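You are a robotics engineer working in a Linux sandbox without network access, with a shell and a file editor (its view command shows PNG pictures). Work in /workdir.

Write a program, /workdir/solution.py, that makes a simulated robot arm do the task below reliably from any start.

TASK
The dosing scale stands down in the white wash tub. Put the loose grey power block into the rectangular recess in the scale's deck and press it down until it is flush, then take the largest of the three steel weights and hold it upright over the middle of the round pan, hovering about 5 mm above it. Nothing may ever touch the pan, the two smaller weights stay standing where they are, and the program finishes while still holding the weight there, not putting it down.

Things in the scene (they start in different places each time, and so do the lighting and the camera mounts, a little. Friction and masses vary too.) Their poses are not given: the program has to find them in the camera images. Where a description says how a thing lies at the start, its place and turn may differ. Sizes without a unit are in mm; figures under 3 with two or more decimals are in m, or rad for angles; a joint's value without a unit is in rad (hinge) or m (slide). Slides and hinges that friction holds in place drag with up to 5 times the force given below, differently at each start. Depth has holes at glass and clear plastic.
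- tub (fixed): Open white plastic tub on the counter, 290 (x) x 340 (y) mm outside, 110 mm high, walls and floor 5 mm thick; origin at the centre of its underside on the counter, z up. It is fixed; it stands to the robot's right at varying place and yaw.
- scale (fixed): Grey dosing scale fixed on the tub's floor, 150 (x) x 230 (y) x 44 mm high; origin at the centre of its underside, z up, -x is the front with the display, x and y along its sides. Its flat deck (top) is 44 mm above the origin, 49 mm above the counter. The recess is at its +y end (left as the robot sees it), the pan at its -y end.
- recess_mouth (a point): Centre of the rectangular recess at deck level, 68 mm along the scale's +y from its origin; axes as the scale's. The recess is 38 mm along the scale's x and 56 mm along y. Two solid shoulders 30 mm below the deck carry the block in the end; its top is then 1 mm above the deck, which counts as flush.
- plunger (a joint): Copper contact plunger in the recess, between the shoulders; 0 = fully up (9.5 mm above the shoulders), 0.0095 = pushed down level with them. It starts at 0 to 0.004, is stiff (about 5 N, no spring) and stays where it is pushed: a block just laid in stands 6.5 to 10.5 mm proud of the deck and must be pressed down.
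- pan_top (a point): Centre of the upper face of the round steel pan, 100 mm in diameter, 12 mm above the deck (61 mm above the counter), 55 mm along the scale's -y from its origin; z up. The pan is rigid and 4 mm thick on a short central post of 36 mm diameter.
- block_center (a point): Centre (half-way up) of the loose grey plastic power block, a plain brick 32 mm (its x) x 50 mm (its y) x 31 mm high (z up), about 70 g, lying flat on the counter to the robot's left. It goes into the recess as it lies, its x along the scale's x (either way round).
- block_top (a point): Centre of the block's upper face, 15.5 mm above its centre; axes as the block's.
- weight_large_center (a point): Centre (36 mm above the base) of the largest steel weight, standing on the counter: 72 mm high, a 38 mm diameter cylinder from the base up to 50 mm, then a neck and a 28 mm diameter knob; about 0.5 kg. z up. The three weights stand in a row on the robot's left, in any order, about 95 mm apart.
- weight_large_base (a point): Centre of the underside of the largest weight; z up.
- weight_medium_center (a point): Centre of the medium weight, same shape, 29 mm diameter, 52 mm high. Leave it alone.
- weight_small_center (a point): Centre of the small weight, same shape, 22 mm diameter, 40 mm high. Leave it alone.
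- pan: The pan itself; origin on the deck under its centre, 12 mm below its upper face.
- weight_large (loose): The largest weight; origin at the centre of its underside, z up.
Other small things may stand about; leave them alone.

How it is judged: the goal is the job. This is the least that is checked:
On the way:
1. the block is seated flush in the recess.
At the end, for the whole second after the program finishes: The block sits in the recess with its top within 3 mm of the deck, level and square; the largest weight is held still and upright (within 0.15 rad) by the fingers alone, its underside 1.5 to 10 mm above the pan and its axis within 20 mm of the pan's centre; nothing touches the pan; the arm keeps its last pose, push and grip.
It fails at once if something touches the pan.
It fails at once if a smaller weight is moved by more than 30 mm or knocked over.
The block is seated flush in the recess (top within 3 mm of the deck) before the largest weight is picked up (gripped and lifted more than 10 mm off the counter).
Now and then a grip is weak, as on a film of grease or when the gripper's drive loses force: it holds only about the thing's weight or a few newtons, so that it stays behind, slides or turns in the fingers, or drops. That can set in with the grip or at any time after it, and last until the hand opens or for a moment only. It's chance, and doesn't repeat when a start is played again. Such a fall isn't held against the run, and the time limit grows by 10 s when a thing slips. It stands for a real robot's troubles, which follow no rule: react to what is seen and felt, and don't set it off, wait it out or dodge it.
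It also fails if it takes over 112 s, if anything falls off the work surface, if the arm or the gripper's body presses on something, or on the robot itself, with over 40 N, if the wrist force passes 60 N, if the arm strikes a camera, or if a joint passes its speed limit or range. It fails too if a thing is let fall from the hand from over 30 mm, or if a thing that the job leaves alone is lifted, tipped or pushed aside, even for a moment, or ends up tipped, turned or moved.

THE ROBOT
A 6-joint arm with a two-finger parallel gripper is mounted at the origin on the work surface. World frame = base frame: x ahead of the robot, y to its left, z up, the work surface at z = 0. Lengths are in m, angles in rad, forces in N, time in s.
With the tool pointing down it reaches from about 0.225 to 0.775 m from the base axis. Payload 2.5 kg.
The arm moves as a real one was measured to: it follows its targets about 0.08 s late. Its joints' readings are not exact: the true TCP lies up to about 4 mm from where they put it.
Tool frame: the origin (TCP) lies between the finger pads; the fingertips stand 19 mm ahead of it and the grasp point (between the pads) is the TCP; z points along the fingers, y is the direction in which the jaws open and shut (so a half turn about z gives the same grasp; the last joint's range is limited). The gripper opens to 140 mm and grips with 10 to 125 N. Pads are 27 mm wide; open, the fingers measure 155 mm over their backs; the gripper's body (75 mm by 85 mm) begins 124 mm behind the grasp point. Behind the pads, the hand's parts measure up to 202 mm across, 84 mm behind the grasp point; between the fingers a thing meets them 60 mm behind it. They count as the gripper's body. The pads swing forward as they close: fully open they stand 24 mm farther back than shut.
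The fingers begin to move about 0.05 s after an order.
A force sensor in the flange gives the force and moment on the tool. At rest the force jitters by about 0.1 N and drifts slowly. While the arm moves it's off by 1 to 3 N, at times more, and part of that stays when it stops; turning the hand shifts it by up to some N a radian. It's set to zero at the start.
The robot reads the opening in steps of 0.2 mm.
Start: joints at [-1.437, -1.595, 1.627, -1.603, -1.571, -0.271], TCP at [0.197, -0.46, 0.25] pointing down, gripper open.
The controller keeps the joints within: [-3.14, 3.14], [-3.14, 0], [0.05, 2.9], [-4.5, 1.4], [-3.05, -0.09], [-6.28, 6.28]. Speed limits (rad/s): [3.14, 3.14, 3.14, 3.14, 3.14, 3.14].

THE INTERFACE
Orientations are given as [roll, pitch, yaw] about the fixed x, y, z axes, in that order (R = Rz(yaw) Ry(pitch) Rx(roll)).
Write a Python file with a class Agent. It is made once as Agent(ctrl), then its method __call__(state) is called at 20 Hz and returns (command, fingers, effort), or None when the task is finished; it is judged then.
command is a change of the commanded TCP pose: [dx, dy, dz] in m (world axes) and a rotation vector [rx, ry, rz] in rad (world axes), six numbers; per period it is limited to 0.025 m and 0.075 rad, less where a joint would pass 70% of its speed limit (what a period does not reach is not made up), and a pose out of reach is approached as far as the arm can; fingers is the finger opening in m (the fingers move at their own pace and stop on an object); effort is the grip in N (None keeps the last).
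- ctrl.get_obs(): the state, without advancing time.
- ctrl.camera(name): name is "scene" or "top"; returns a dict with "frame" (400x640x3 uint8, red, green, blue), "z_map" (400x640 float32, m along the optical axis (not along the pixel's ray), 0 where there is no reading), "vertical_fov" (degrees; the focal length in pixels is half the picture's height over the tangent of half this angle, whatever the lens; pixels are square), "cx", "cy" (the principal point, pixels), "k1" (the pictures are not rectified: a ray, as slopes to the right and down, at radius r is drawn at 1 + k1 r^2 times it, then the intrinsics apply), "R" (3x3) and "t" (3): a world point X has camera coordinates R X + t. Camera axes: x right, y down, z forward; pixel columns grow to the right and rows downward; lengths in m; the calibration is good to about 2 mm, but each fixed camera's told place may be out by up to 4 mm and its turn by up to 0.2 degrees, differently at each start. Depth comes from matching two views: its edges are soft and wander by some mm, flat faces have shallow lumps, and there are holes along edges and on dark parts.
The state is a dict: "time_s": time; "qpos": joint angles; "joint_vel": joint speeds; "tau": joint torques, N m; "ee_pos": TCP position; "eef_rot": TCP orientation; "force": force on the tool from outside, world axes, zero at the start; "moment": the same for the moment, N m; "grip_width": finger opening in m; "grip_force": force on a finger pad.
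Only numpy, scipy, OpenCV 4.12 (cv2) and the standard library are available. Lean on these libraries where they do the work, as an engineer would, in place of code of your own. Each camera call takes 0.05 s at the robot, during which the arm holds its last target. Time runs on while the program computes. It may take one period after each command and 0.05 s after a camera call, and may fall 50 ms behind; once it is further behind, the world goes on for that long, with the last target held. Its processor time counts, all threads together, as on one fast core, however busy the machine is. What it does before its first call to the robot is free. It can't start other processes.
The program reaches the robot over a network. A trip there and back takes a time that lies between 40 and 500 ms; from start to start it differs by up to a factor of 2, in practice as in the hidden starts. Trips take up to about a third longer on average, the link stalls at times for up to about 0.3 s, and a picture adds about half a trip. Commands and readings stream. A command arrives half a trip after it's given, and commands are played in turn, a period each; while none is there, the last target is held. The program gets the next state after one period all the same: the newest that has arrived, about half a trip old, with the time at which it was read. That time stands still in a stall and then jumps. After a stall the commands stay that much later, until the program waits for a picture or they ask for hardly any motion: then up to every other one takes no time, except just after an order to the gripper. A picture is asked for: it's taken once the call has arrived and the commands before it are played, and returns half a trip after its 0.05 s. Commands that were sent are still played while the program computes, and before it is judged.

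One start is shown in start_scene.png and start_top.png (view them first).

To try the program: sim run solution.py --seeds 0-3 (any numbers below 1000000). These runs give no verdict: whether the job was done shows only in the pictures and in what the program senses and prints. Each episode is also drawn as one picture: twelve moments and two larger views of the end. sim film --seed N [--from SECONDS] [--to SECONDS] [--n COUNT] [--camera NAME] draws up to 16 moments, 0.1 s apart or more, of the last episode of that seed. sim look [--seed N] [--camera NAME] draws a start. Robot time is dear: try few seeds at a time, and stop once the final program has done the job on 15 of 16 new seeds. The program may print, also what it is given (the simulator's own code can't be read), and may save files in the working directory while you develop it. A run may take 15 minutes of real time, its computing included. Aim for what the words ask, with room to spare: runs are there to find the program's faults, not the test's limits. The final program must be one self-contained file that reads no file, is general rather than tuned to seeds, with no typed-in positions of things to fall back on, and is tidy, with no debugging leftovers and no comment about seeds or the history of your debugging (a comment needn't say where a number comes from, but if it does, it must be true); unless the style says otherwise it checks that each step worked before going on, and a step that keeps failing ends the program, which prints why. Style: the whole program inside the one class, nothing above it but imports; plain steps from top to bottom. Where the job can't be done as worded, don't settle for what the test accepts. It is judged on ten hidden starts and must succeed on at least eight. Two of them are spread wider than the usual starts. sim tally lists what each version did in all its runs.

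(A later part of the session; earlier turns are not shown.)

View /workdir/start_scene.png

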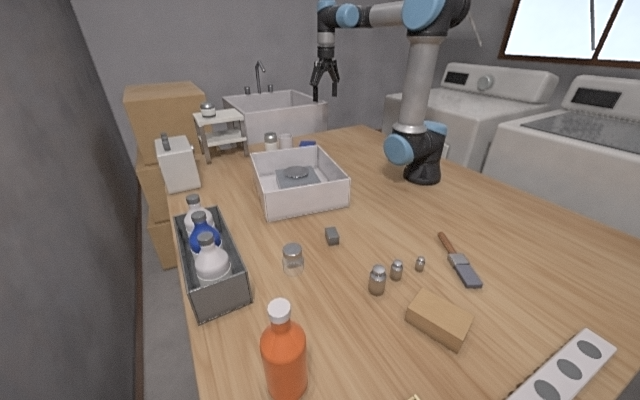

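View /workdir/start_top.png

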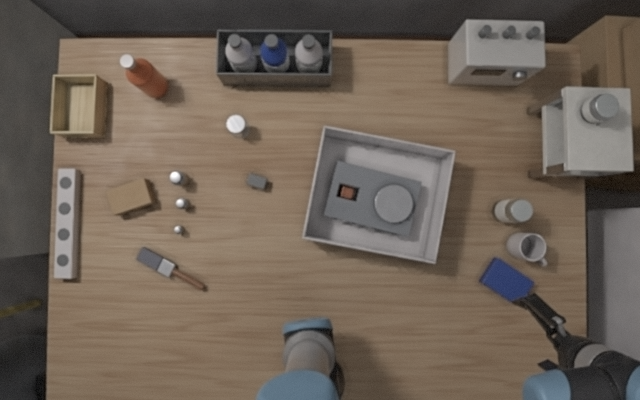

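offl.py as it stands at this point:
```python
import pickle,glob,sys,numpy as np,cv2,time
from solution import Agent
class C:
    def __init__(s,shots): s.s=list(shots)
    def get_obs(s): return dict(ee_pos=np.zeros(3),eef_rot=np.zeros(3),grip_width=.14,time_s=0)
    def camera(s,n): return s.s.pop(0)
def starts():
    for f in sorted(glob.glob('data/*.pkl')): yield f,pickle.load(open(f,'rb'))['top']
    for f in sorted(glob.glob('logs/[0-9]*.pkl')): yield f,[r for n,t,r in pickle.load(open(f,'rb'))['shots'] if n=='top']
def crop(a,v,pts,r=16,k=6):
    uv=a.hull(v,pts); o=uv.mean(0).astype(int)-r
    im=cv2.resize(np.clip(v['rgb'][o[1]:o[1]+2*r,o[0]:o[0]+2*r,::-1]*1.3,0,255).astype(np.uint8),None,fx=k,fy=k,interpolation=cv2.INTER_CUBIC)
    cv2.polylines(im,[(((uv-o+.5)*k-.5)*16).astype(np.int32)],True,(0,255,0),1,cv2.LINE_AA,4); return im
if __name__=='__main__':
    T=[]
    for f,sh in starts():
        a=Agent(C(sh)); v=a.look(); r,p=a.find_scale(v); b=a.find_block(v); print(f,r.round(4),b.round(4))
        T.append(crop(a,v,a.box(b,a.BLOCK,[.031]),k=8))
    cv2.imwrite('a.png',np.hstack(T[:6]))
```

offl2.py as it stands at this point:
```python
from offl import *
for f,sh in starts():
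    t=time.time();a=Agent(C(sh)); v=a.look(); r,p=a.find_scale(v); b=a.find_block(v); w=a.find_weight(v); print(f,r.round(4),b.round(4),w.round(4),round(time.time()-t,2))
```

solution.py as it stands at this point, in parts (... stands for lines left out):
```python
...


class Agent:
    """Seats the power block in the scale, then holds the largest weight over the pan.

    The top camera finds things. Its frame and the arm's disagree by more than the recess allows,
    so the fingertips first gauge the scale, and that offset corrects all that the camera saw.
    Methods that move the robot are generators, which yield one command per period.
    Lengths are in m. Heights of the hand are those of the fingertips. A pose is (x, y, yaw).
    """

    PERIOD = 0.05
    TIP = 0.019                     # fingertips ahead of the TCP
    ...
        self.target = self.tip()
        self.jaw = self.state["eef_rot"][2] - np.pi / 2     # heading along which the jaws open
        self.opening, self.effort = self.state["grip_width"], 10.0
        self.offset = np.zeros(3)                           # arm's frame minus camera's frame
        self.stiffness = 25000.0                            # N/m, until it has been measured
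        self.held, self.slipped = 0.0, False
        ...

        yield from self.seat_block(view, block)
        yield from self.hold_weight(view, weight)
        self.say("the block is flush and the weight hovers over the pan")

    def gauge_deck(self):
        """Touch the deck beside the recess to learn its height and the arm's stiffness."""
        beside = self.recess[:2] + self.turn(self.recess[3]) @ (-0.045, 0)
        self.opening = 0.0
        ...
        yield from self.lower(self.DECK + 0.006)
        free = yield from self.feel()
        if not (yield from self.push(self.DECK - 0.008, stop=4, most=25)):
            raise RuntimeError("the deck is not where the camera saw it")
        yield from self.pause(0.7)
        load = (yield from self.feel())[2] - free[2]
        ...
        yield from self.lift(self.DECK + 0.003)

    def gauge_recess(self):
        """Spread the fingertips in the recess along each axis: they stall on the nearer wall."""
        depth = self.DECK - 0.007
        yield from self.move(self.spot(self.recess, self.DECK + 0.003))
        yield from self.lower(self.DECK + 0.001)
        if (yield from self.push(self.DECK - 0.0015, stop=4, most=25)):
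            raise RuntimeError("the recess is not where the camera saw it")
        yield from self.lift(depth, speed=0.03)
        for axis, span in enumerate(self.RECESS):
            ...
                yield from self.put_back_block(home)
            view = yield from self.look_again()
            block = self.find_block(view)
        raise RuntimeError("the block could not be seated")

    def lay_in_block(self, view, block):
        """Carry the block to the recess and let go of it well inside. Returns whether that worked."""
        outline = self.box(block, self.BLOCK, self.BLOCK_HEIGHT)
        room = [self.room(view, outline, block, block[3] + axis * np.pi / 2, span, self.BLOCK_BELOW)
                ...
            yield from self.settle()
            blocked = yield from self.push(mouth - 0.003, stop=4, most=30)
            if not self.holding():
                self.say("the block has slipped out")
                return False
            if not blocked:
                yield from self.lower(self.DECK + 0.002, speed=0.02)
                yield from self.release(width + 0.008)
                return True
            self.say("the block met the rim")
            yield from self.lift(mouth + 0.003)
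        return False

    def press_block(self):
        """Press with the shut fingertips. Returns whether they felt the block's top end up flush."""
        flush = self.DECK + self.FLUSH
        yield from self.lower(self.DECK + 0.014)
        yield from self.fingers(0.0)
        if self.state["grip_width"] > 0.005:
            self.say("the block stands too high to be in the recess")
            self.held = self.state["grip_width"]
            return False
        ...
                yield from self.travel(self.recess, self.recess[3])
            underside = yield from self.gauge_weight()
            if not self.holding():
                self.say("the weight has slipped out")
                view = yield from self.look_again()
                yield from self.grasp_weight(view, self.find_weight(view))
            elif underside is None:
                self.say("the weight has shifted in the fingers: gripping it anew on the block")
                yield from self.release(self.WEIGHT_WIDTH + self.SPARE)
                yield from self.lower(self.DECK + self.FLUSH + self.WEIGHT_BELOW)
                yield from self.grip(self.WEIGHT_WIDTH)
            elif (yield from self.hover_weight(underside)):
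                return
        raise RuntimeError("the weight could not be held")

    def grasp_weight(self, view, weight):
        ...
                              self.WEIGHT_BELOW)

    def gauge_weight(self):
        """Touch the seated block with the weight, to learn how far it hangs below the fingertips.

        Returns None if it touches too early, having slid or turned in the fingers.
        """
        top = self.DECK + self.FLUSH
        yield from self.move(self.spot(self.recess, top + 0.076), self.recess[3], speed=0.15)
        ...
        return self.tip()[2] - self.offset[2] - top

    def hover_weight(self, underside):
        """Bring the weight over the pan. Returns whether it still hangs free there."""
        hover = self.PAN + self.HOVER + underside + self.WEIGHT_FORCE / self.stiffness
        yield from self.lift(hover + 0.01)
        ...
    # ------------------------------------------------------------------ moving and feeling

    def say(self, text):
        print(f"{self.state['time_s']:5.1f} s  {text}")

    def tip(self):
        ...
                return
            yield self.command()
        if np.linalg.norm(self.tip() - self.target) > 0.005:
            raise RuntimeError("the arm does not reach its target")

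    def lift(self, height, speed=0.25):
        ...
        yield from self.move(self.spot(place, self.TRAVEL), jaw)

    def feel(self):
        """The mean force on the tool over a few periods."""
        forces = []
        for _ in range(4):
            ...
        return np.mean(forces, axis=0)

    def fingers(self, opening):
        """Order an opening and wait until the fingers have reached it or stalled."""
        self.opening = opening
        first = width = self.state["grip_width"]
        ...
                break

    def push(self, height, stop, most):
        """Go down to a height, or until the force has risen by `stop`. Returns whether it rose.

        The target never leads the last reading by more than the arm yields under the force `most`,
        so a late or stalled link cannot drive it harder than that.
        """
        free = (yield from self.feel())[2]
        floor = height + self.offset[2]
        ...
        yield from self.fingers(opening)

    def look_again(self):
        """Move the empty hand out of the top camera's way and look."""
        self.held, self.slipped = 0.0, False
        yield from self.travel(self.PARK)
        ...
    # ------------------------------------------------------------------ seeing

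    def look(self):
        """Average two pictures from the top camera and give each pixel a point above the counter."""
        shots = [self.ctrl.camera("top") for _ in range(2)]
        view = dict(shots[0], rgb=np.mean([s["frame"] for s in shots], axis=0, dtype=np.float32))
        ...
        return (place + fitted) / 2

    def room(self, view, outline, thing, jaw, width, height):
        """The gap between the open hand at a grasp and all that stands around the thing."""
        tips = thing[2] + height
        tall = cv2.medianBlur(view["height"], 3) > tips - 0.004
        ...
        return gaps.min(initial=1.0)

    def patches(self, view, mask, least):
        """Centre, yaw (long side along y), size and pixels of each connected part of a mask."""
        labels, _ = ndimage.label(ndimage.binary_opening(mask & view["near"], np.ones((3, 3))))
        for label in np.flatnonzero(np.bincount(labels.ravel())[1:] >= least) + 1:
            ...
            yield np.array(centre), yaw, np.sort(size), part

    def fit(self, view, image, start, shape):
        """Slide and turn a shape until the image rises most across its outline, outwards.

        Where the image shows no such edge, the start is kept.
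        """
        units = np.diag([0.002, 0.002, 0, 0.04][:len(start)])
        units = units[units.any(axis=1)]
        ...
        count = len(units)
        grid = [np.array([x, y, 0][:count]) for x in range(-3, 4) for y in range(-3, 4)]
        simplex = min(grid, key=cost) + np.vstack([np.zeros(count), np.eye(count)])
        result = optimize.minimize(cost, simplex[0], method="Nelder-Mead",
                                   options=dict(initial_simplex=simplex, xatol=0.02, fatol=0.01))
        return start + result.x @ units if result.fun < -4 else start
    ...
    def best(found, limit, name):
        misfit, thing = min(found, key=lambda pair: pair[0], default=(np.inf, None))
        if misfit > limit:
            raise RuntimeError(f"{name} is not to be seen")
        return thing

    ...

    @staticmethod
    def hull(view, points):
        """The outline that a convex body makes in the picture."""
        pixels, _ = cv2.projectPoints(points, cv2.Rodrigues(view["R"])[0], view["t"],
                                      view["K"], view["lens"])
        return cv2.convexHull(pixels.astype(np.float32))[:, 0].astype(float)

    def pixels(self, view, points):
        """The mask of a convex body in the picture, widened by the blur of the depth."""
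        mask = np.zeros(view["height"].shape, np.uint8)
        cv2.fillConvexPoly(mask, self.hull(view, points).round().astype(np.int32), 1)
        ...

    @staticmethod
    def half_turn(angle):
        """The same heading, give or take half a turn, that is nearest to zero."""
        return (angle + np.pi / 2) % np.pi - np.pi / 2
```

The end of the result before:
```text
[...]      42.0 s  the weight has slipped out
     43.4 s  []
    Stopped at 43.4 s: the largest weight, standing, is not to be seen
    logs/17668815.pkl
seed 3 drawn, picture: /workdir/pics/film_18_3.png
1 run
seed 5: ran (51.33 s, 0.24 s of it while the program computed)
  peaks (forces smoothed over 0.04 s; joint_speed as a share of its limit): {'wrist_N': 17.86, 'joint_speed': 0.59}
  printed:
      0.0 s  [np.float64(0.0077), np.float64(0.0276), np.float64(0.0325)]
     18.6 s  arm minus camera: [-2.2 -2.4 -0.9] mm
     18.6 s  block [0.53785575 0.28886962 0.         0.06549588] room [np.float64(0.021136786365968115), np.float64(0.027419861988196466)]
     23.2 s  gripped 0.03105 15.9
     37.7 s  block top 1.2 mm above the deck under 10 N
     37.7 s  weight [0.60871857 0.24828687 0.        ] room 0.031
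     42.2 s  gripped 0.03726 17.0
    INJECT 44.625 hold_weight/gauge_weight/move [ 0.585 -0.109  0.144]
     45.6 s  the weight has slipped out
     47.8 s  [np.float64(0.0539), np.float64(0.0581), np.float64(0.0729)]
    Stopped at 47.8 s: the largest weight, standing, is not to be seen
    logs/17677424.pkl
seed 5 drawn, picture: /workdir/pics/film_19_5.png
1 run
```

View /workdir/pics/film_17_2.png

View /workdir/pics/film_18_3.png

View /workdir/pics/film_19_5.png

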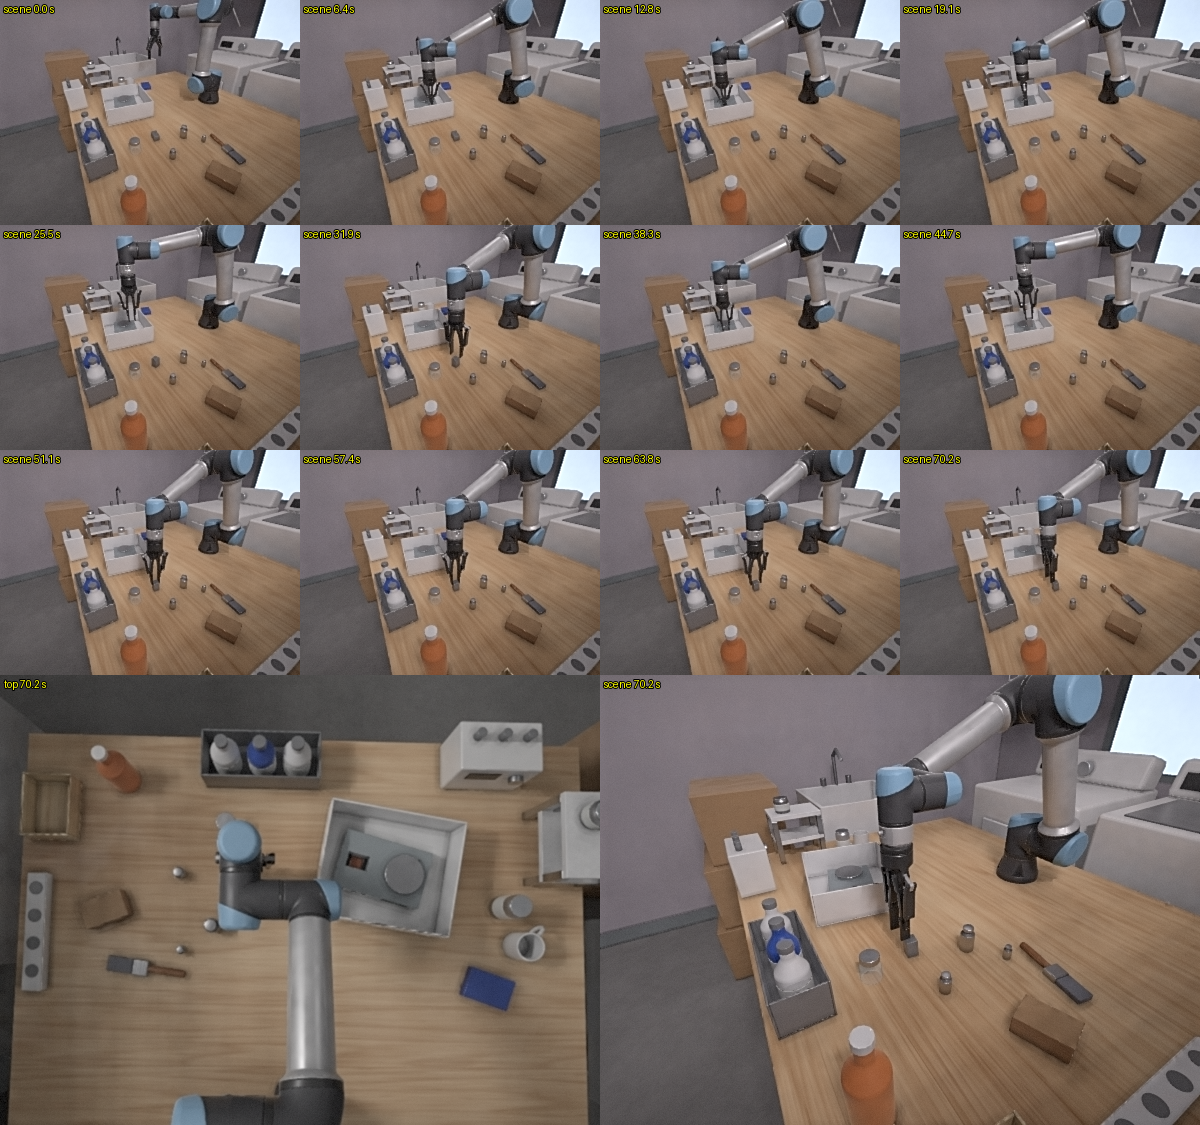

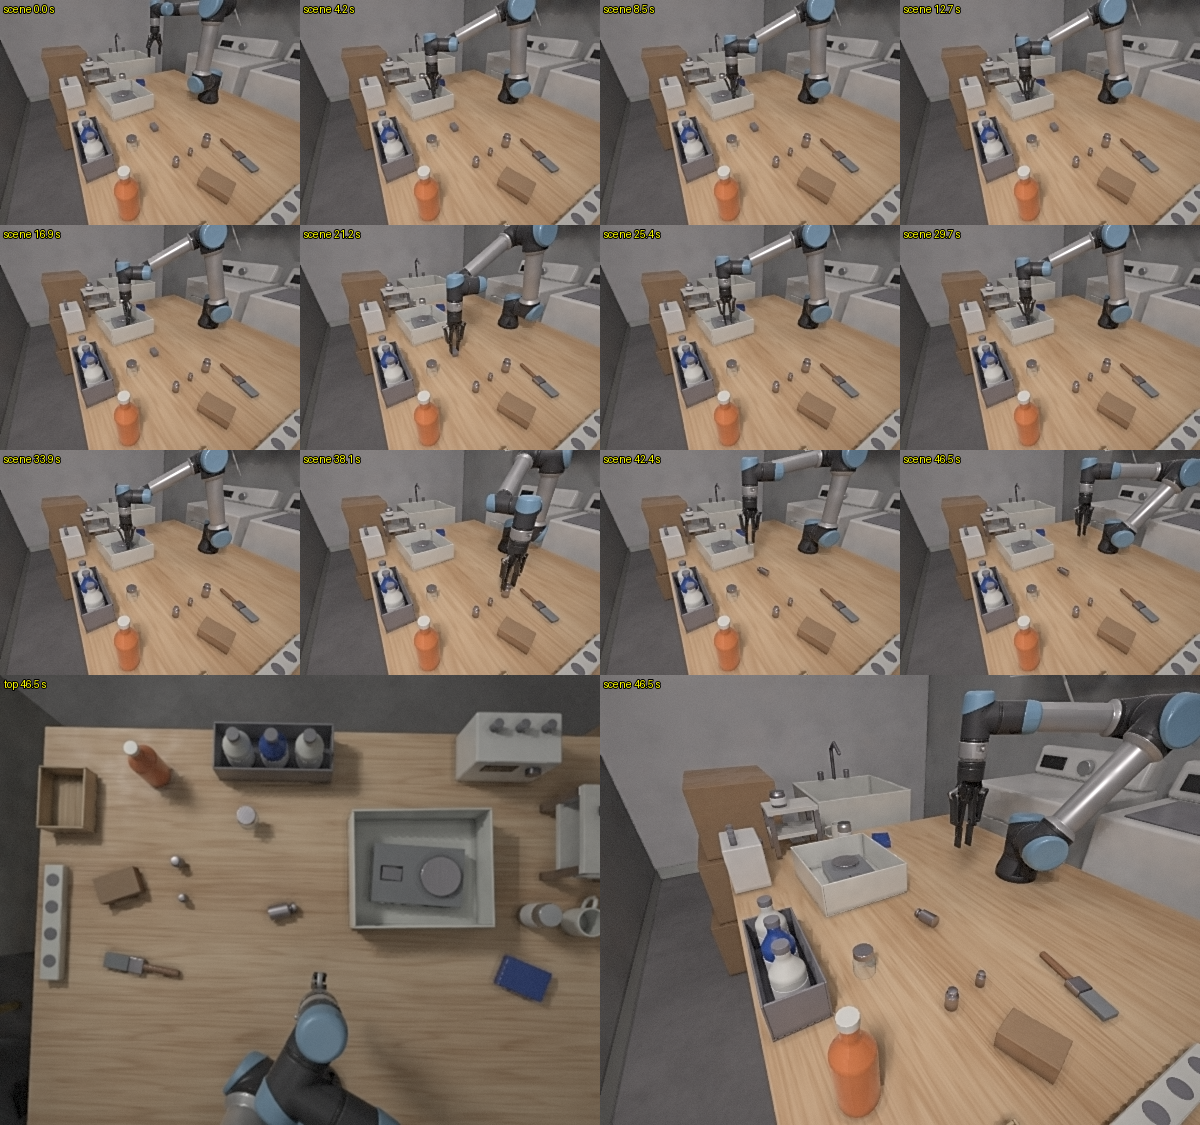

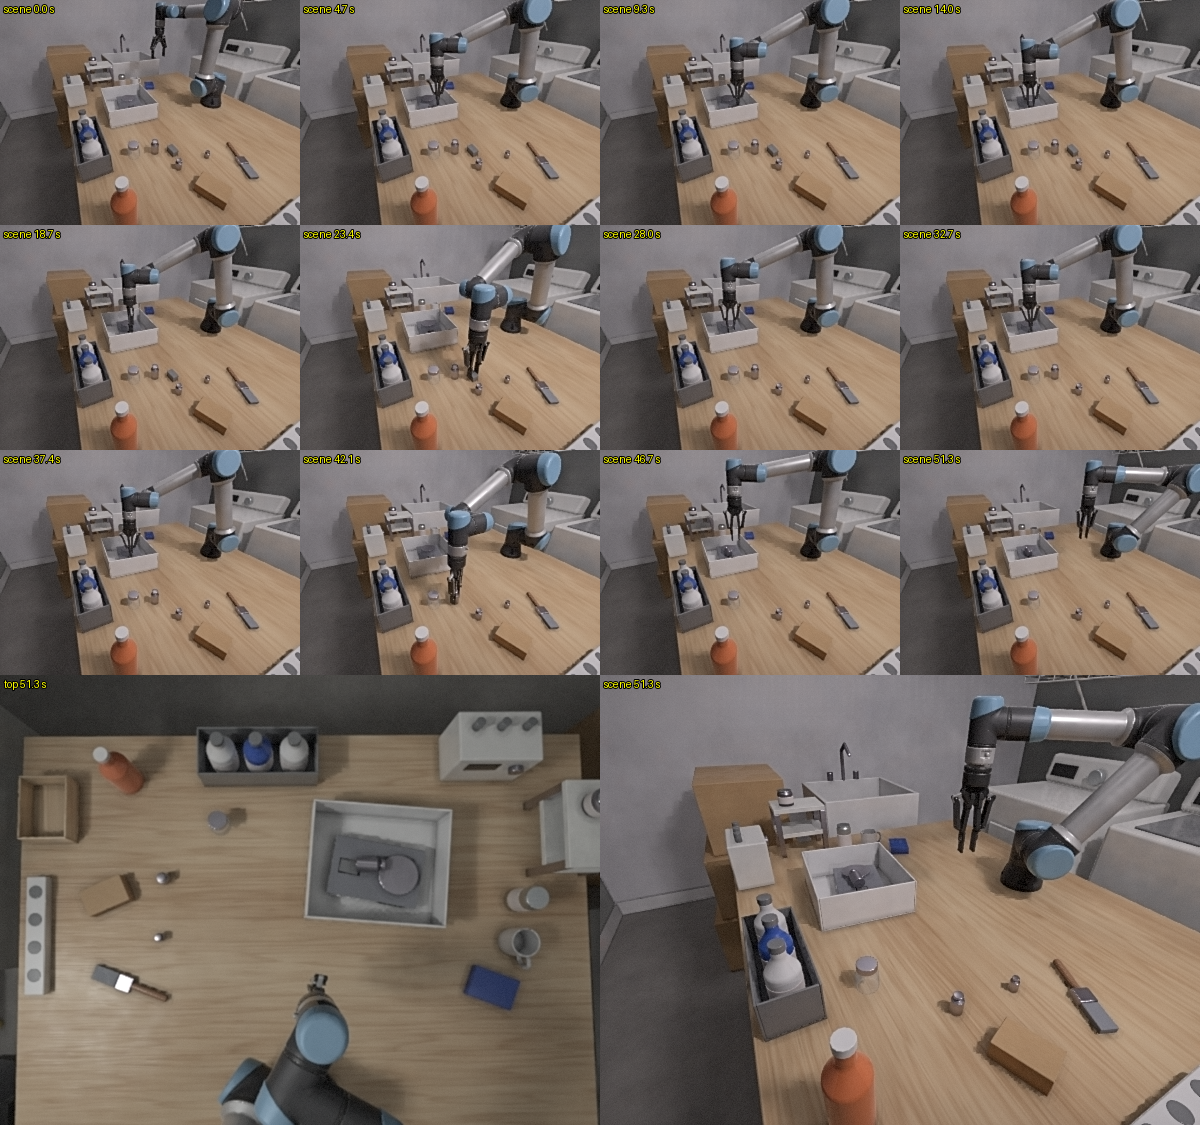

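```bash
cd /workdir; cat > solution.py <<'E'
import cv2
import numpy as np
from scipy import ndimage, optimize
from scipy.spatial import cKDTree
from scipy.spatial.transform import Rotation


class Agent:
    """Seats the power block in the scale, then holds the largest weight over the pan.

    The top camera finds things. Its frame and the arm's disagree by more than the recess allows,
    so the fingertips first gauge the scale, and that offset corrects all that the camera saw.
    Methods that move the robot are generators, which yield one command per period.
    Lengths are in m. The hand's height is that of the fingertips when it points down.
    A thing's pose is (x, y, z, yaw) of the centre of its underside.
    """

    PERIOD = 0.05
    TIP = 0.019                     # fingertips ahead of the TCP
    FINGER = 0.0065                 # thickness of a fingertip, less its give under load
    SPARE = 0.016                   # the jaws open at least this much wider than a thing
    GRIP, SPREAD = 15.0, 10.0       # N, for holding and for gauging
    TRAVEL = 0.17                   # height at which the hand and its load clear the tub
    PARK = (0.28, 0.0)              # here the arm leaves the top camera's view free
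    TRIES = 4

    SCALE = np.array([0.150, 0.230])
    DECK, PAN = 0.049, 0.061        # heights above the counter
    RECESS = np.array([0.038, 0.056])
    RECESS_Y, PAN_Y = 0.068, -0.055
    BLOCK = np.array([0.032, 0.050, 0.031])
    BLOCK_ON_END = np.array([0.032, 0.031, 0.050])
    BLOCK_BELOW = 0.019             # how far the held block hangs below the fingertips
    SEATED = DECK + 0.001           # height of the seated block's top
    WEIGHT_WIDTH = 0.038
    WEIGHT_RINGS = ((0.019, 0.0), (0.019, 0.050), (0.014, 0.070))   # radius, height
    WEIGHT_LYING = np.array([0.038, 0.072, 0.038])
    WEIGHT_BELOW = 0.012            # how far the held weight hangs below the fingertips
    WEIGHT_FORCE = 4.9              # N
    HOVER = 0.005

    def __init__(self, ctrl):
        self.ctrl = ctrl
        self.state = ctrl.get_obs()
        self.target = self.tip()
        self.jaw = self.state["eef_rot"][2] - np.pi / 2     # heading along which the jaws open
        self.tilt = 0.0                                     # the hand's turn about that heading
        self.opening, self.effort = self.state["grip_width"], self.SPREAD
        self.held, self.slipped = 0.0, False                # width of the thing that was gripped
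        self.offset = np.zeros(3)                           # arm's frame minus camera's frame
        self.stiffness = 25e3                               # N/m, until it has been measured
        self.fixed = 0.0                                    # height map of all that stays put
        self.recess = self.pan = self.clearing = None
        self.steps = self.run()

    def __call__(self, state):
        self.state = state
        self.slipped |= state["grip_width"] < self.held - 0.004
        try:
            return next(self.steps, None)
        except RuntimeError as reason:
            self.say(f"stopped: {reason}")
            return None

    # ------------------------------------------------------------------ the job

    def run(self):
        view = self.look()
        self.recess, self.pan = self.find_scale(view)
        block, _ = self.find_block(view)
        weight, _ = self.find_weight(view)
        self.clearing = self.find_clearing(view)

        yield from self.gauge_deck()
        yield from self.gauge_recess()

        self.fixed = cv2.medianBlur(view["height"], 3)
        self.fixed[self.pixels(view, self.box(block, self.BLOCK))] = 0
        yield from self.seat_block(view, block)

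        self.fixed[self.pixels(view, self.box(self.recess, np.r_[self.RECESS, 0]))] = self.DECK
        self.fixed[self.pixels(view, self.rings(weight, self.WEIGHT_RINGS))] = 0
        yield from self.hold_weight(view, weight)
        self.say("the block is flush and the weight hovers over the pan")

    def gauge_deck(self):
        """Touch the deck beside the recess to learn its height and the arm's stiffness."""
        beside = self.recess[:2] + self.turn(self.recess[3]) @ (-0.045, 0)
        self.opening = 0.0
        yield from self.travel(beside, self.recess[3])
        yield from self.lower(self.DECK + 0.006)
        free = yield from self.feel()
        if not (yield from self.push(self.DECK - 0.008, stop=4, most=25)):
            raise RuntimeError("the deck is not where the camera saw it")
        yield from self.pause(0.7)
        load = (yield from self.feel())[2] - free[2]
        self.offset[2] = self.tip()[2] - self.DECK
        self.stiffness = np.clip(load / max(self.tip()[2] - self.target[2], 1e-4), 12e3, 40e3)
        yield from self.lift(self.DECK + 0.003)

    def gauge_recess(self):
        """Spread the fingertips in the recess along each axis: they stall on the nearer wall."""
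        depth = self.DECK - 0.007
        yield from self.move(self.recess, self.DECK + 0.003)
        yield from self.lower(self.DECK + 0.001)
        if (yield from self.push(self.DECK - 0.002, stop=4, most=25)):
            raise RuntimeError("the recess is not where the camera saw it")
        yield from self.lift(depth, speed=0.03)
        for axis, span in enumerate(self.RECESS):
            along = self.turn(self.recess[3])[:, axis]
            for _ in range(self.TRIES):
                yield from self.move(self.recess, depth, self.recess[3] + axis * np.pi / 2)
                yield from self.settle()
                free = yield from self.feel()
                yield from self.fingers(span)
                thrust = ((yield from self.feel()) - free)[:2] @ along
                play = max(span - 2 * self.FINGER - self.state["grip_width"], 0)
                middle = self.tip()[:2] + along * np.clip(thrust / 15, -1, 1) * play / 2
                yield from self.fingers(0.0)
                if play < 0.003 or abs(thrust) > 8:
                    self.offset[:2] += along * ((middle - self.target[:2]) @ along)
                    break
            else:
                raise RuntimeError("the fingertips do not feel the walls of the recess")
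        self.say(f"the arm's frame is {np.round(self.offset * 1000, 1)} mm from the camera's")

    def seat_block(self, view, block):
        on_end = False
        for _ in range(self.TRIES):
            inside = False
            if on_end:
                self.say("the block stands on its end")
                yield from self.tip_over(view, block, self.BLOCK_ON_END, below=0.025, lean=0.0)
            elif np.linalg.norm(block[:2] - self.recess[:2]) < 0.01 and block[2] < self.DECK - 0.015:
                self.say("the block has fallen into the recess")
                yield from self.travel(self.recess, self.recess[3])
                inside = True
            else:
                inside = yield from self.lay_in_block(view, block)
            if inside and (yield from self.press_block()):
                return
            if self.holding():
                yield from self.set_down(tilt=0.0)
            view = yield from self.look_again()
            block, on_end = self.find_block(view)
        raise RuntimeError("the block could not be seated")

    def lay_in_block(self, view, block):
        """Carry the block to the recess and let go of it well inside. Returns whether that worked."""
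        outline = self.box(block, self.BLOCK)
        rooms = [self.room(view, outline, block, block[3] + axis * np.pi / 2, self.BLOCK[axis],
                           self.BLOCK_BELOW) for axis in (0, 1)]
        axis = int(rooms[0] < min(rooms[1], 0.005))         # across its width unless that is tight
        width, turn = self.BLOCK[axis], axis * np.pi / 2
        yield from self.grasp(block, block[3] + turn, width, self.BLOCK_BELOW, rooms[axis])
        yield from self.travel(self.recess, self.recess[3] + turn)
        yield from self.lower(self.DECK + self.BLOCK[2] + 0.005)

        # The jaws centre the block between them, so it can be off only along the pads.
        mouth = self.DECK + self.BLOCK_BELOW
        for shift in (0, 0.004, -0.004):
            place = self.recess[:2] + self.turn(self.jaw) @ (0, shift)
            yield from self.move(place, mouth + 0.003, speed=0.04)
            yield from self.settle()
            blocked = yield from self.push(mouth - 0.003, stop=4, most=30)
            if not blocked:
                yield from self.lower(self.DECK + 0.002, speed=0.02)
            if self.slipped:
                self.say("the block has slipped out")
                return False
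            if not blocked:
                yield from self.release(width + 0.008)
                return True
            self.say("the block met the rim")
            yield from self.lift(mouth + 0.003)
        return False

    def press_block(self):
        """Press with the shut fingertips. Returns whether they felt the block's top end up flush."""
        yield from self.lower(self.DECK + 0.014)
        yield from self.fingers(0.0)
        if self.state["grip_width"] > 0.005:
            self.say("the block stands too high to be in the recess")
            self.held = self.state["grip_width"]
            return False
        yield from self.move(self.recess, self.DECK + 0.012, self.recess[3])
        yield from self.settle()
        free = yield from self.feel()
        goal = self.SEATED - 0.0008
        for _ in range(self.TRIES):
            yield from self.push(goal, stop=34, most=46)
            load = (yield from self.feel())[2] - free[2]
            short = self.height() - self.SEATED
            if short < 0.0004 or load > 34:
                break
            goal -= short                                   # make up for what the arm yielded
        proud = self.height() - self.DECK
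        self.say(f"pressed to {proud * 1000:.1f} mm above the deck with {load:.0f} N")
        return load > 3 and proud < 0.0025

    def hold_weight(self, view, weight):
        yield from self.fetch_weight(view, weight)
        for _ in range(self.TRIES + 1):
            below, hanging = yield from self.gauge_weight()
            if self.slipped:
                self.say("the weight has slipped out")
                view, weight = yield from self.recover_weight()
                yield from self.fetch_weight(view, weight)
            elif below is None:
                self.say("the weight has shifted in the fingers")
                yield from self.release(self.WEIGHT_WIDTH + self.SPARE)
                yield from self.lower(self.SEATED + self.WEIGHT_BELOW)
                yield from self.grip(self.WEIGHT_WIDTH)
            elif (yield from self.hover_weight(below, hanging)):
                return
            else:
                self.say("the weight does not hang free")
                yield from self.travel(self.recess)
        raise RuntimeError("the weight could not be held")

    def fetch_weight(self, view, weight):
        """Grip the weight's body where the fingers have most room, and bring it over the block."""
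        outline = self.rings(weight, self.WEIGHT_RINGS)
        turns = np.radians(np.arange(-90, 90, 10))
        rooms = [self.room(view, outline, weight, self.recess[3] + turn, self.WEIGHT_WIDTH,
                           self.WEIGHT_BELOW) for turn in turns]
        choice = np.argmax(np.minimum(rooms, 0.025) - 0.001 * abs(turns))
        yield from self.grasp(weight, self.recess[3] + turns[choice], self.WEIGHT_WIDTH,
                              self.WEIGHT_BELOW, rooms[choice])
        yield from self.travel(self.recess, self.recess[3])

    def gauge_weight(self):
        """Touch the seated block with the weight, to learn how far it hangs below the fingertips.

        Returns that, or None if it has slid or turned in them, and the force while it hangs free.
        """
        rest = self.SEATED + self.WEIGHT_BELOW
        yield from self.lower(self.SEATED + 0.076)          # clear of it, should it have dropped
        hanging = (yield from self.feel())[2]
        yield from self.lower(rest + 0.003, speed=0.04)
        early = (yield from self.feel())[2] - hanging > 3
        if early or not (yield from self.push(rest - 0.005, stop=7, most=22)):
            return None, hanging
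        return self.height() - self.SEATED, hanging

    def hover_weight(self, below, hanging):
        """Bring the weight over the pan. Returns whether it still hangs free there."""
        sag = self.WEIGHT_FORCE / self.stiffness
        hover = self.PAN + self.HOVER + below + sag
        yield from self.lift(hover + 0.01)
        yield from self.move(self.pan, hover + 0.01, speed=0.15)
        yield from self.lower(hover, speed=0.03)
        relief = (yield from self.feel())[2] - hanging
        return self.holding() and relief < self.WEIGHT_FORCE / 2

    # ------------------------------------------------------------------ after a slip

    def look_again(self):
        """Move the empty hand out of the top camera's way and look."""
        self.held, self.slipped = 0.0, False
        yield from self.travel(self.PARK)
        yield from self.settle()
        return self.look()

    def recover_weight(self):
        """Find the weight again, and stand it up if it has toppled."""
        for _ in range(self.TRIES):
            view = yield from self.look_again()
            weight, lying = self.find_weight(view)
            if not lying:
                return view, weight
            self.say("the weight lies on its side")
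            yield from self.tip_over(view, weight, self.WEIGHT_LYING, below=0.010, lean=0.45)
        raise RuntimeError("the weight could not be stood up")

    def tip_over(self, view, thing, size, below, lean):
        """Grip a thing leaning to its +y end, raise that end past its balance, and let it settle."""
        jaw = self.jaw + self.half_turn(thing[3] - self.jaw)
        side = np.sign(np.cos(thing[3] - jaw))
        room = self.room(view, self.box(thing, size), thing, jaw, size[0], below, -side * lean)
        yield from self.grasp(thing, jaw, size[0], below, room, -side * lean)
        yield from self.set_down(tilt=side * 0.9)

    def set_down(self, tilt):
        """Put what the hand holds on the clearing. A tilted hand leans across the arm's reach."""
        yield from self.travel(self.clearing, np.arctan2(self.clearing[1], self.clearing[0]), tilt)
        yield from self.lower(0.034)
        yield from self.push(0.010, stop=3, most=35)
        if self.holding():
            yield from self.release(self.held + 2 * self.SPARE)

    # ------------------------------------------------------------------ gripping

    def grasp(self, thing, jaw, width, below, room, tilt=0.0):
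        if room < -0.003:
            raise RuntimeError("there is no room for the fingers at the thing to be gripped")
        self.opening = width + self.SPARE + np.clip(room - 0.008, 0, self.SPARE)
        yield from self.travel(thing, jaw, tilt)
        yield from self.lower(thing[2] + below)
        yield from self.grip(width)

    def grip(self, width):
        """The jaws are ordered only a little past the thing, so they stay apart if it slips out."""
        self.effort = self.GRIP
        yield from self.fingers(width - 0.006)
        self.held = width
        if self.state["grip_width"] > width + 0.004:
            self.say("the jaws met something too wide")
            yield from self.release(self.state["grip_width"] + 0.006)
            self.slipped = True

    def release(self, opening):
        self.held = 0.0
        yield from self.fingers(opening)

    def holding(self):
        return self.held > 0 and not self.slipped

    def fingers(self, opening):
        """Order an opening and wait until the fingers have reached it or stalled."""
        self.opening = opening
        first = width = self.state["grip_width"]
        since = start = self.state["time_s"]
        while self.state["time_s"] < start + 2 and abs(width - opening) > 0.0006:
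            yield self.command()
            if abs(self.state["grip_width"] - width) > 0.0003:
                width, since = self.state["grip_width"], self.state["time_s"]
            elif abs(width - first) > 0.002 and self.state["time_s"] > since + 0.15:
                break

    # ------------------------------------------------------------------ moving and feeling

    def say(self, text):
        print(f"{self.state['time_s']:5.1f} s  {text}")

    def tip(self):
        return np.asarray(self.state["ee_pos"]) - (0, 0, self.TIP)

    def height(self):
        return self.tip()[2] - self.offset[2]

    def attitude(self):
        return Rotation.from_euler("xzxz", (np.pi, np.pi / 2, self.tilt, self.jaw))

    def command(self, shift=(0, 0, 0), spin=0.0, swing=0.0):
        before = self.attitude()
        self.target = self.target + shift
        self.jaw += spin
        self.tilt += swing
        return np.r_[shift, (self.attitude() * before.inv()).as_rotvec()], self.opening, self.effort

    def pause(self, seconds):
        end = self.state["time_s"] + seconds
        while self.state["time_s"] < end:
            yield self.command()

    def move(self, place, height, jaw=None, tilt=None, speed=0.25):
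        """Send a smooth straight move to a place in the camera's frame. A slip cuts it short."""
        shift = np.r_[place[:2], height] + self.offset - self.target
        spin = 0.0 if jaw is None else self.half_turn(jaw - self.jaw)
        swing = 0.0 if tilt is None else tilt - self.tilt
        distance = np.linalg.norm(shift)
        seconds = max(distance / speed + abs(swing), (abs(spin) + abs(swing)) / 0.9,
                      np.sqrt(4 * distance), self.PERIOD)
        phase = np.linspace(0, 1, int(np.ceil(seconds / self.PERIOD)) + 1)
        for share in np.diff(phase ** 2 * (3 - 2 * phase)):
            if self.slipped:
                return
            yield self.command(shift * share, spin * share, swing * share)

    def settle(self):
        """Wait until the readings show the arm at rest on its target, or held up just short of it."""
        end = self.state["time_s"] + 1.5
        while self.state["time_s"] < end:
            askew = Rotation.from_euler("xyz", self.state["eef_rot"]) * self.attitude().inv()
            if (np.linalg.norm(self.tip() - self.target) < 0.0008 and askew.magnitude() < 0.006
                    and np.abs(self.state["joint_vel"]).max() < 0.015):
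                return
            yield self.command()
        if np.linalg.norm(self.tip() - self.target) > 0.005:
            raise RuntimeError("the arm does not reach its target")

    def lift(self, height, speed=0.25):
        yield from self.move(self.target - self.offset, height, speed=speed)

    def lower(self, height, speed=0.15):
        yield from self.lift(height, speed)
        yield from self.settle()

    def travel(self, place, jaw=None, tilt=0.0):
        yield from self.lift(self.TRAVEL)
        yield from self.move(place, self.TRAVEL, jaw, tilt)

    def feel(self):
        """The mean force on the tool over a few periods."""
        forces = []
        for _ in range(4):
            yield self.command()
            forces.append(self.state["force"])
        return np.mean(forces, axis=0)

    def push(self, height, stop, most):
        """Go down to a height, or until the force has risen by `stop`. Returns whether it rose.

        The target never leads the last reading by more than the arm yields under the force `most`,
        so a late or stalled link cannot drive it harder than that.
        """
        free = (yield from self.feel())[2]
        floor = height + self.offset[2]
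        end = self.state["time_s"] + 15
        while self.state["time_s"] < end and self.tip()[2] > floor + 0.0002 and not self.slipped:
            if self.state["force"][2] - free > stop:
                return True
            goal = max(floor, self.tip()[2] - most / self.stiffness, self.target[2] - 0.0004)
            yield self.command((0, 0, min(goal - self.target[2], 0)))
            if self.target[2] < floor + 1e-6:
                end = min(end, self.state["time_s"] + 1.0)
        return False

    # ------------------------------------------------------------------ seeing

    def look(self):
        """Average two pictures from the top camera and give each pixel a point above the counter."""
        shots = [self.ctrl.camera("top") for _ in range(2)]
        view = dict(shots[0], rgb=np.mean([s["frame"] for s in shots], axis=0, dtype=np.float32))
        view["warmth"] = view["rgb"][..., 0] - view["rgb"][..., 2]    # high on wood, low on grey
        readings = sum((s["z_map"] > 0).astype(int) for s in shots)
        depth = sum(s["z_map"] for s in shots) / np.maximum(readings, 1)
        rows, cols = depth.shape
        focal = rows / 2 / np.tan(np.radians(view["vertical_fov"]) / 2)
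        view["K"] = np.array([[focal, 0, view["cx"]], [0, focal, view["cy"]], [0, 0, 1]])
        view["lens"] = np.array([view["k1"], 0, 0, 0])
        pixels = np.mgrid[:cols, :rows].T.reshape(-1, 1, 2).astype(np.float32)
        slopes = cv2.undistortPoints(pixels, view["K"], view["lens"]).reshape(rows, cols, 2)
        rays = np.dstack([slopes, np.ones_like(depth)]) @ view["R"]
        eye = -view["t"] @ view["R"]
        points = eye + rays * depth[..., None]
        reach = np.hypot(points[..., 0], points[..., 1])
        view["near"] = (readings > 0) & (reach > 0.2) & (reach < 0.9) & (points[..., 0] > 0.1)

        # Depth is biased, so heights are counted from a plane fitted to the counter.
        counter = points[view["near"] & (abs(points[..., 2]) < 0.02)][::10]
        terms = np.c_[counter[:, :2], np.ones(len(counter))]
        flat = np.ones(len(counter), bool)
        for _ in range(3):
            plane = np.linalg.lstsq(terms[flat], counter[flat, 2], rcond=None)[0]
            flat = abs(terms @ plane - counter[:, 2]) < 0.005
        height = np.where(readings > 0, points[..., 2] - points[..., :2] @ plane[:2] - plane[2], 0)
        view["height"] = height.astype(np.float32)
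        view["points"] = eye + rays * ((height - eye[2]) / rays[..., 2])[..., None]
        return view

    def find_scale(self, view):
        """The pose of the recess's mouth and the centre of the pan."""
        height = cv2.medianBlur(view["height"], 5)
        patches = self.patches(view, (height > 0.036) & (height < 0.07), least=1500)
        centre, yaw = self.best([(abs(size - self.SCALE).sum(), (centre, yaw))
                                 for centre, yaw, size, _ in patches], 0.05, "the scale")
        along = self.turn(yaw)[:, 1]
        recess = self.fit(view, view["rgb"][..., 2],
                          np.r_[centre + self.RECESS_Y * along, self.DECK, yaw],
                          lambda pose: self.box(pose, np.r_[self.RECESS, 0]))
        pan = self.fit(view, -view["rgb"].mean(axis=2), np.r_[centre + self.PAN_Y * along, self.PAN],
                       lambda place: self.rings(place, [(0.05, 0)]))
        apart = self.RECESS_Y - self.PAN_Y
        line = recess[:2] - pan[:2]
        if abs(np.linalg.norm(line) - apart) < 0.003:
            yaw = np.arctan2(-line[0], line[1])
        return np.r_[recess[:3], yaw], recess[:2] - apart * self.turn(yaw)[:, 1]

    def find_block(self, view):
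        """The block's pose, and whether a fall has left it on its end."""
        found = [(misfit, (pose, self.BLOCK)) for misfit, pose in self.lumps(view, self.BLOCK)]
        if np.any(self.fixed):
            found += [(misfit, (pose, self.BLOCK_ON_END))
                      for misfit, pose in self.lumps(view, self.BLOCK_ON_END)]
        pose, size = self.best(found, 0.035, "the block")
        return self.fit(view, view["warmth"], pose, lambda p: self.box(p, size)), size is not self.BLOCK

    def find_weight(self, view):
        """The largest weight's place, and whether a fall has left it lying, with its knob to +y."""
        height = cv2.GaussianBlur(view["height"], (0, 0), 1.0)
        points = view["points"][view["near"]]
        standing = []
        for base in (0, self.DECK, self.PAN) if np.any(self.fixed) else (0,):
            knobs = (height > base + 0.058) & (height > self.fixed + 0.045)
            for centre, _, size, _ in self.patches(view, knobs, least=12):
                radius = np.linalg.norm(points[:, :2] - centre, axis=1)
                close = radius < 0.03
                if size[1] < 0.04 and close.any():
                    blurred = np.interp(radius[close], (0.009, 0.016, 0.024), (0.070, 0.048, 0.0))
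                    misfit = abs(np.maximum(points[close, 2] - base, 0) - blurred).mean()
                    standing.append((misfit + 0.3 * abs(size - 0.02).sum(), np.r_[centre, base]))
        if not np.any(self.fixed) or any(misfit < 0.022 for misfit, _ in standing):
            place = self.best(standing, 0.022, "the largest weight")
            fitted = self.fit(view, view["warmth"], place, lambda p: self.rings(p, self.WEIGHT_RINGS))
            return (place + fitted) / 2, False

        pose = self.best(self.lumps(view, self.WEIGHT_LYING), 0.04, "the fallen weight")
        across, along = ((points[:, :2] - pose[:2]) @ self.turn(pose[3])).T
        ahead, behind = (points[(abs(across) < 0.02) & (abs(along - end) < 0.008), 2].mean()
                         for end in (0.02, -0.02))
        pose[3] += np.pi * (ahead > behind)                 # the neck and knob are the lower end
        return pose, True

    def find_clearing(self, view):
        """The spot of bare counter, in easy reach, that is farthest from anything standing."""
        height = cv2.medianBlur(view["height"], 5)
        things = cKDTree(view["points"][abs(height) > 0.012][::5, :2])
        spots = np.array([self.turn(bearing)[:, 0] * reach for reach in (0.4, 0.45, 0.5)
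                          for bearing in np.arange(-0.8, 0.8, 0.05)])
        return spots[np.argmax(things.query(spots)[0])]

    def lumps(self, view, size):
        """How badly each loose lump matches a grey box of this size, and that box's pose."""
        height = cv2.medianBlur(view["height"], 3)
        raised = height - self.fixed
        found = []
        for centre, yaw, extent, part in self.patches(view, raised > 0.55 * size[2], least=50):
            colour = np.median(view["rgb"][part], axis=0)
            misfit = (abs(extent - size[:2]).sum() + abs(np.percentile(raised[part], 85) - size[2])
                      + 0.03 * np.ptp(colour) / max(colour.max(), 1))
            base = np.percentile(height[part], 85) - size[2]
            found.append((misfit, np.r_[centre, base if base > 0.006 else 0, yaw]))
        return found

    def room(self, view, outline, thing, jaw, width, below, tilt=0.0):
        """The gap between the open hand at a grasp and all that stands around the thing."""
        tips = thing[2] + below
        tall = cv2.medianBlur(view["height"], 3) > max(tips - 0.004, thing[2] + 0.009)
        others = view["points"][tall & ~self.pixels(view, outline)] - (*thing[:2], tips + self.TIP)
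        along, across, above = Rotation.from_euler("xz", (tilt, jaw)).inv().apply(others).T
        back = np.interp(above, (0.006, 0.011, 0.038, 0.043, 0.13), (0.008, 0.014, 0.014, 0.034, 0.05))
        side = np.interp(above, (0.038, 0.043, 0.11, 0.12), (0.014, 0.019, 0.019, 0.043))
        gaps = np.maximum(abs(along) - (width + self.SPARE) / 2 - back, abs(across) - side)
        return gaps[others[:, 2] < 0.2].min(initial=1.0)    # anything higher is the arm itself

    def patches(self, view, mask, least):
        """Centre, yaw (long side along y), size and pixels of each connected part of a mask."""
        labels, _ = ndimage.label(ndimage.binary_opening(mask & view["near"], np.ones((3, 3))))
        for label in np.flatnonzero(np.bincount(labels.ravel())[1:] >= least) + 1:
            part = labels == label
            centre, size, angle = cv2.minAreaRect(view["points"][part][:, :2].astype(np.float32))
            yaw = self.half_turn(np.radians(angle) + (size[0] > size[1]) * np.pi / 2)
            yield np.array(centre), yaw, np.sort(size), part

    def fit(self, view, image, start, shape):
        """Slide and turn a shape until the image rises most across its outline, outwards.

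        Where the image shows no such edge, the start is kept.
        """
        units = np.diag([0.002, 0.002, 0, 0.04][:len(start)])
        units = units[units.any(axis=1)]

        def cost(change):
            corners = self.hull(view, shape(start + change @ units))
            sides = np.roll(corners, -1, axis=0) - corners
            lengths = np.linalg.norm(sides, axis=1)
            outward = sides[:, ::-1] * (1, -1) / lengths[:, None]
            spots = corners + np.linspace(0.1, 0.9, 9)[:, None, None] * sides
            outer, inner = (ndimage.map_coordinates(image, (spots + step * outward).T[::-1], order=1)
                            for step in (0.8, -0.8))
            return np.average((inner - outer).mean(axis=1), weights=lengths)

        count = len(units)
        grid = [np.array([x, y, 0][:count]) for x in range(-3, 4) for y in range(-3, 4)]
        simplex = min(grid, key=cost) + np.vstack([np.zeros(count), np.eye(count)])
        result = optimize.minimize(cost, simplex[0], method="Nelder-Mead",
                                   options=dict(initial_simplex=simplex, xatol=0.02, fatol=0.01))
        return start + result.x @ units if result.fun < -4 else start

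    @staticmethod
    def best(found, limit, name):
        misfit, thing = min(found, key=lambda pair: pair[0], default=(np.inf, None))
        if misfit > limit:
            raise RuntimeError(f"{name} is not to be seen")
        return thing

    # ------------------------------------------------------------------ geometry

    @staticmethod
    def hull(view, points):
        """The outline that a convex body makes in the picture."""
        pixels, _ = cv2.projectPoints(points, cv2.Rodrigues(view["R"])[0], view["t"],
                                      view["K"], view["lens"])
        return cv2.convexHull(pixels.astype(np.float32))[:, 0].astype(float)

    def pixels(self, view, points):
        """The mask of a convex body in the picture, widened by the blur of the depth."""
        mask = np.zeros(view["height"].shape, np.uint8)
        cv2.fillConvexPoly(mask, self.hull(view, points).round().astype(np.int32), 1)
        return cv2.dilate(mask, cv2.getStructuringElement(cv2.MORPH_ELLIPSE, (7, 7))) > 0

    def box(self, pose, size):
        corners = np.array([(1, 1), (1, -1), (-1, -1), (-1, 1)]) * size[:2] / 2 @ self.turn(pose[3]).T
        return pose[:3] + np.array([(x, y, z) for x, y in corners for z in (0, size[2])])

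    @staticmethod
    def rings(place, rings):
        angles = np.linspace(0, 2 * np.pi, 24, endpoint=False)
        return place + np.array([(r * np.cos(a), r * np.sin(a), z) for r, z in rings for a in angles])

    @staticmethod
    def turn(yaw):
        return np.array([(np.cos(yaw), -np.sin(yaw)), (np.sin(yaw), np.cos(yaw))])

    @staticmethod
    def half_turn(angle):
        """The same heading, give or take half a turn, that is nearest to zero."""
        return (angle + np.pi / 2) % np.pi - np.pi / 2
E
python3 - <<'E'
s=open('wrap.txt').read()
s=s.replace("    def where(s):",'''    def best(s, found, limit, name):
        print('    ',name,[round(float(m),4) for m in sorted(f[0] for f in found)[:2]],'/',limit); return _Base.best(found,limit,name)
    def grasp(s, thing, jaw, width, below, room, tilt=0.0):
        print('     grasp',np.round(thing,3),'room %.3f'%room,'k %.0f'%s.stiffness); yield from super().grasp(thing,jaw,width,below,room,tilt)
    def gauge_weight(s):
        r=yield from super().gauge_weight(); print('     below',r[0] and round(r[0],4)); return r
    def where(s):''')
open('wrap.txt','w').write(s)
E
cat solution.py wrap.txt > dev.py
cat > offl2.py <<'E'
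from offl import *
from dev import Agent
for f,sh in starts():
    t=time.time();a=Agent(C(sh)); v=a.look(); a.recess,p=a.find_scale(v); b,_=a.find_block(v); w,_=a.find_weight(v); print(f,b.round(4),w.round(4),a.find_clearing(v).round(2),round(time.time()-t,2))
    if f[5:13] in('17668815','17677424','17423268'):
        a.fixed=cv2.medianBlur(v['height'],3); a.fixed[a.pixels(v,a.box(b,a.BLOCK))]=0
        a.fixed[a.pixels(v, a.box(a.recess, np.r_[a.RECESS, 0]))] = a.DECK; a.fixed[a.pixels(v, a.rings(w, a.WEIGHT_RINGS))] = 0
        v=a.look()
        try:
            w,l=a.find_weight(v); print('AGAIN',w,l)
            if l: print(a.room(v,a.box(w,a.WEIGHT_LYING),w,w[3],.038,.01,-.45))
        except RuntimeError as e: print(e)
E
python3 offl2.py
```

```text
     the scale [0.0065] / 0.05
     the block [0.0047, 0.0153] / 0.035
     the largest weight [0.0107, 0.0244] / 0.022
data/1799216124154.pkl [ 0.5391  0.1077  0.     -0.0274] [0.3873 0.3436 0.    ] [0.37 0.16] 0.65
     the scale [0.0073] / 0.05
     the block [0.0023, 0.0242] / 0.035
     the largest weight [0.0111, 0.028] / 0.022
data/1799216124289.pkl [ 0.5809  0.1749  0.     -0.1788] [0.4464 0.2413 0.    ] [0.39 0.1 ] 0.57
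     the scale [0.0069] / 0.05
     the block [0.0093, 0.0184] / 0.035
     the largest weight [0.0105, 0.026] / 0.022
data/1799216125527.pkl [0.5358 0.1986 0.     0.7712] [0.482  0.4206 0.    ] [0.36 0.17] 0.54
     the scale [0.008] / 0.05
     the block [0.0084, 0.0276] / 0.035
     the largest weight [0.0096, 0.0236] / 0.022
data/1799216125698.pkl [ 0.3741  0.3086  0.     -0.0117] [0.5762 0.3786 0.    ] [ 0.32 -0.24] 0.56
     the scale [0.0026] / 0.05
     the block [0.0097, 0.0208] / 0.035
     the largest weight [0.0096, 0.0247] / 0.022
data/1799216142739.pkl [ 0.4766  0.1469  0.     -0.4316] [0.4245 0.4339 0.    ] [ 0.34 -0.21] 0.56
     the scale [0.0102] / 0.05
     the block [0.0039, 0.0128] / 0.035
     the largest weight [0.0075, 0.0311] / 0.022
data/1799216145806.pkl [0.5377 0.2888 0.     0.0755] [0.6088 0.2482 0.    ] [0.35 0.19] 0.55
     the scale [0.0069] / 0.05
     the block [0.0114, 0.0188] / 0.035
     the largest weight [0.0103, 0.0279] / 0.022
logs/16947817.pkl [0.5363 0.1984 0.     0.8124] [0.482  0.4213 0.    ] [0.36 0.17] 0.48
     the scale [0.0072] / 0.05
     the block [0.0104, 0.0158] / 0.035
     the largest weight [0.009, 0.0241] / 0.022
logs/16954648.pkl [ 0.3741  0.3083  0.     -0.0202] [0.5761 0.3787 0.    ] [ 0.32 -0.24] 0.54
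     the scale [0.0079] / 0.05
     the block [0.0024, 0.0333] / 0.035
     the largest weight [0.0097, 0.0309] / 0.022
logs/17300857.pkl [ 0.581   0.1744  0.     -0.1421] [0.4464 0.2408 0.    ] [0.39 0.1 ] 0.5
     the scale [0.0083] / 0.05
     the block [0.0032, 0.0132] / 0.035
     the largest weight [0.0118, 0.0305] / 0.022
logs/17304320.pkl [ 0.5392  0.1075  0.     -0.0151] [0.388  0.3434 0.    ] [0.37 0.16] 0.41
     the scale [0.0094] / 0.05
     the block [0.0041, 0.0381] / 0.035
     the largest weight [0.0078, 0.0276] / 0.022
logs/17307211.pkl [0.5378 0.2888 0.     0.0652] [0.6087 0.2483 0.    ] [0.35 0.19] 0.41
     the scale [0.003] / 0.05
     the block [0.012, 0.0186] / 0.035
     the largest weight [0.0082, 0.0254] / 0.022
logs/17314334.pkl [ 0.4765  0.1468  0.     -0.4427] [0.4241 0.4348 0.    ] [ 0.34 -0.21] 0.58
     the scale [0.0121] / 0.05
     the block [0.0109, 0.0393] / 0.035
     the largest weight [0.0115, 0.0253] / 0.022
logs/17376465.pkl [ 0.384   0.2575  0.     -0.549 ] [0.5336 0.2675 0.    ] [0.48 0.12] 0.42
     the scale [0.009] / 0.05
     the block [0.0076, 0.0271] / 0.035
     the largest weight [0.0122, 0.0249] / 0.022
logs/17423268.pkl [ 0.3999  0.2106  0.     -0.2443] [0.506  0.4168 0.    ] [0.48 0.15] 0.63
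     the largest weight [0.0147] / 0.022
AGAIN [0.50203247 0.41691019 0.        ] False
     the scale [0.0083] / 0.05
     the block [0.0032, 0.0132] / 0.035
     the largest weight [0.0118, 0.0305] / 0.022
logs/17668815.pkl [ 0.5392  0.1075  0.     -0.0151] [0.388  0.3434 0.    ] [0.37 0.16] 0.58
     the fallen weight [0.0093, 0.7416] / 0.04
AGAIN [0.46607083 0.09269828 0.         3.3632198 ] True
0.0786477282039879
     the scale [0.0094] / 0.05
     the block [0.0041, 0.0381] / 0.035
     the largest weight [0.0078, 0.0276] / 0.022
logs/17677424.pkl [0.5378 0.2888 0.     0.0652] [0.6087 0.2483 0.    ] [0.35 0.19] 0.55
     the fallen weight [0.0145, 0.2513] / 0.04
AGAIN [ 0.586101   -0.15576234  0.0492399   3.11141891] True
0.01850902113975409
```

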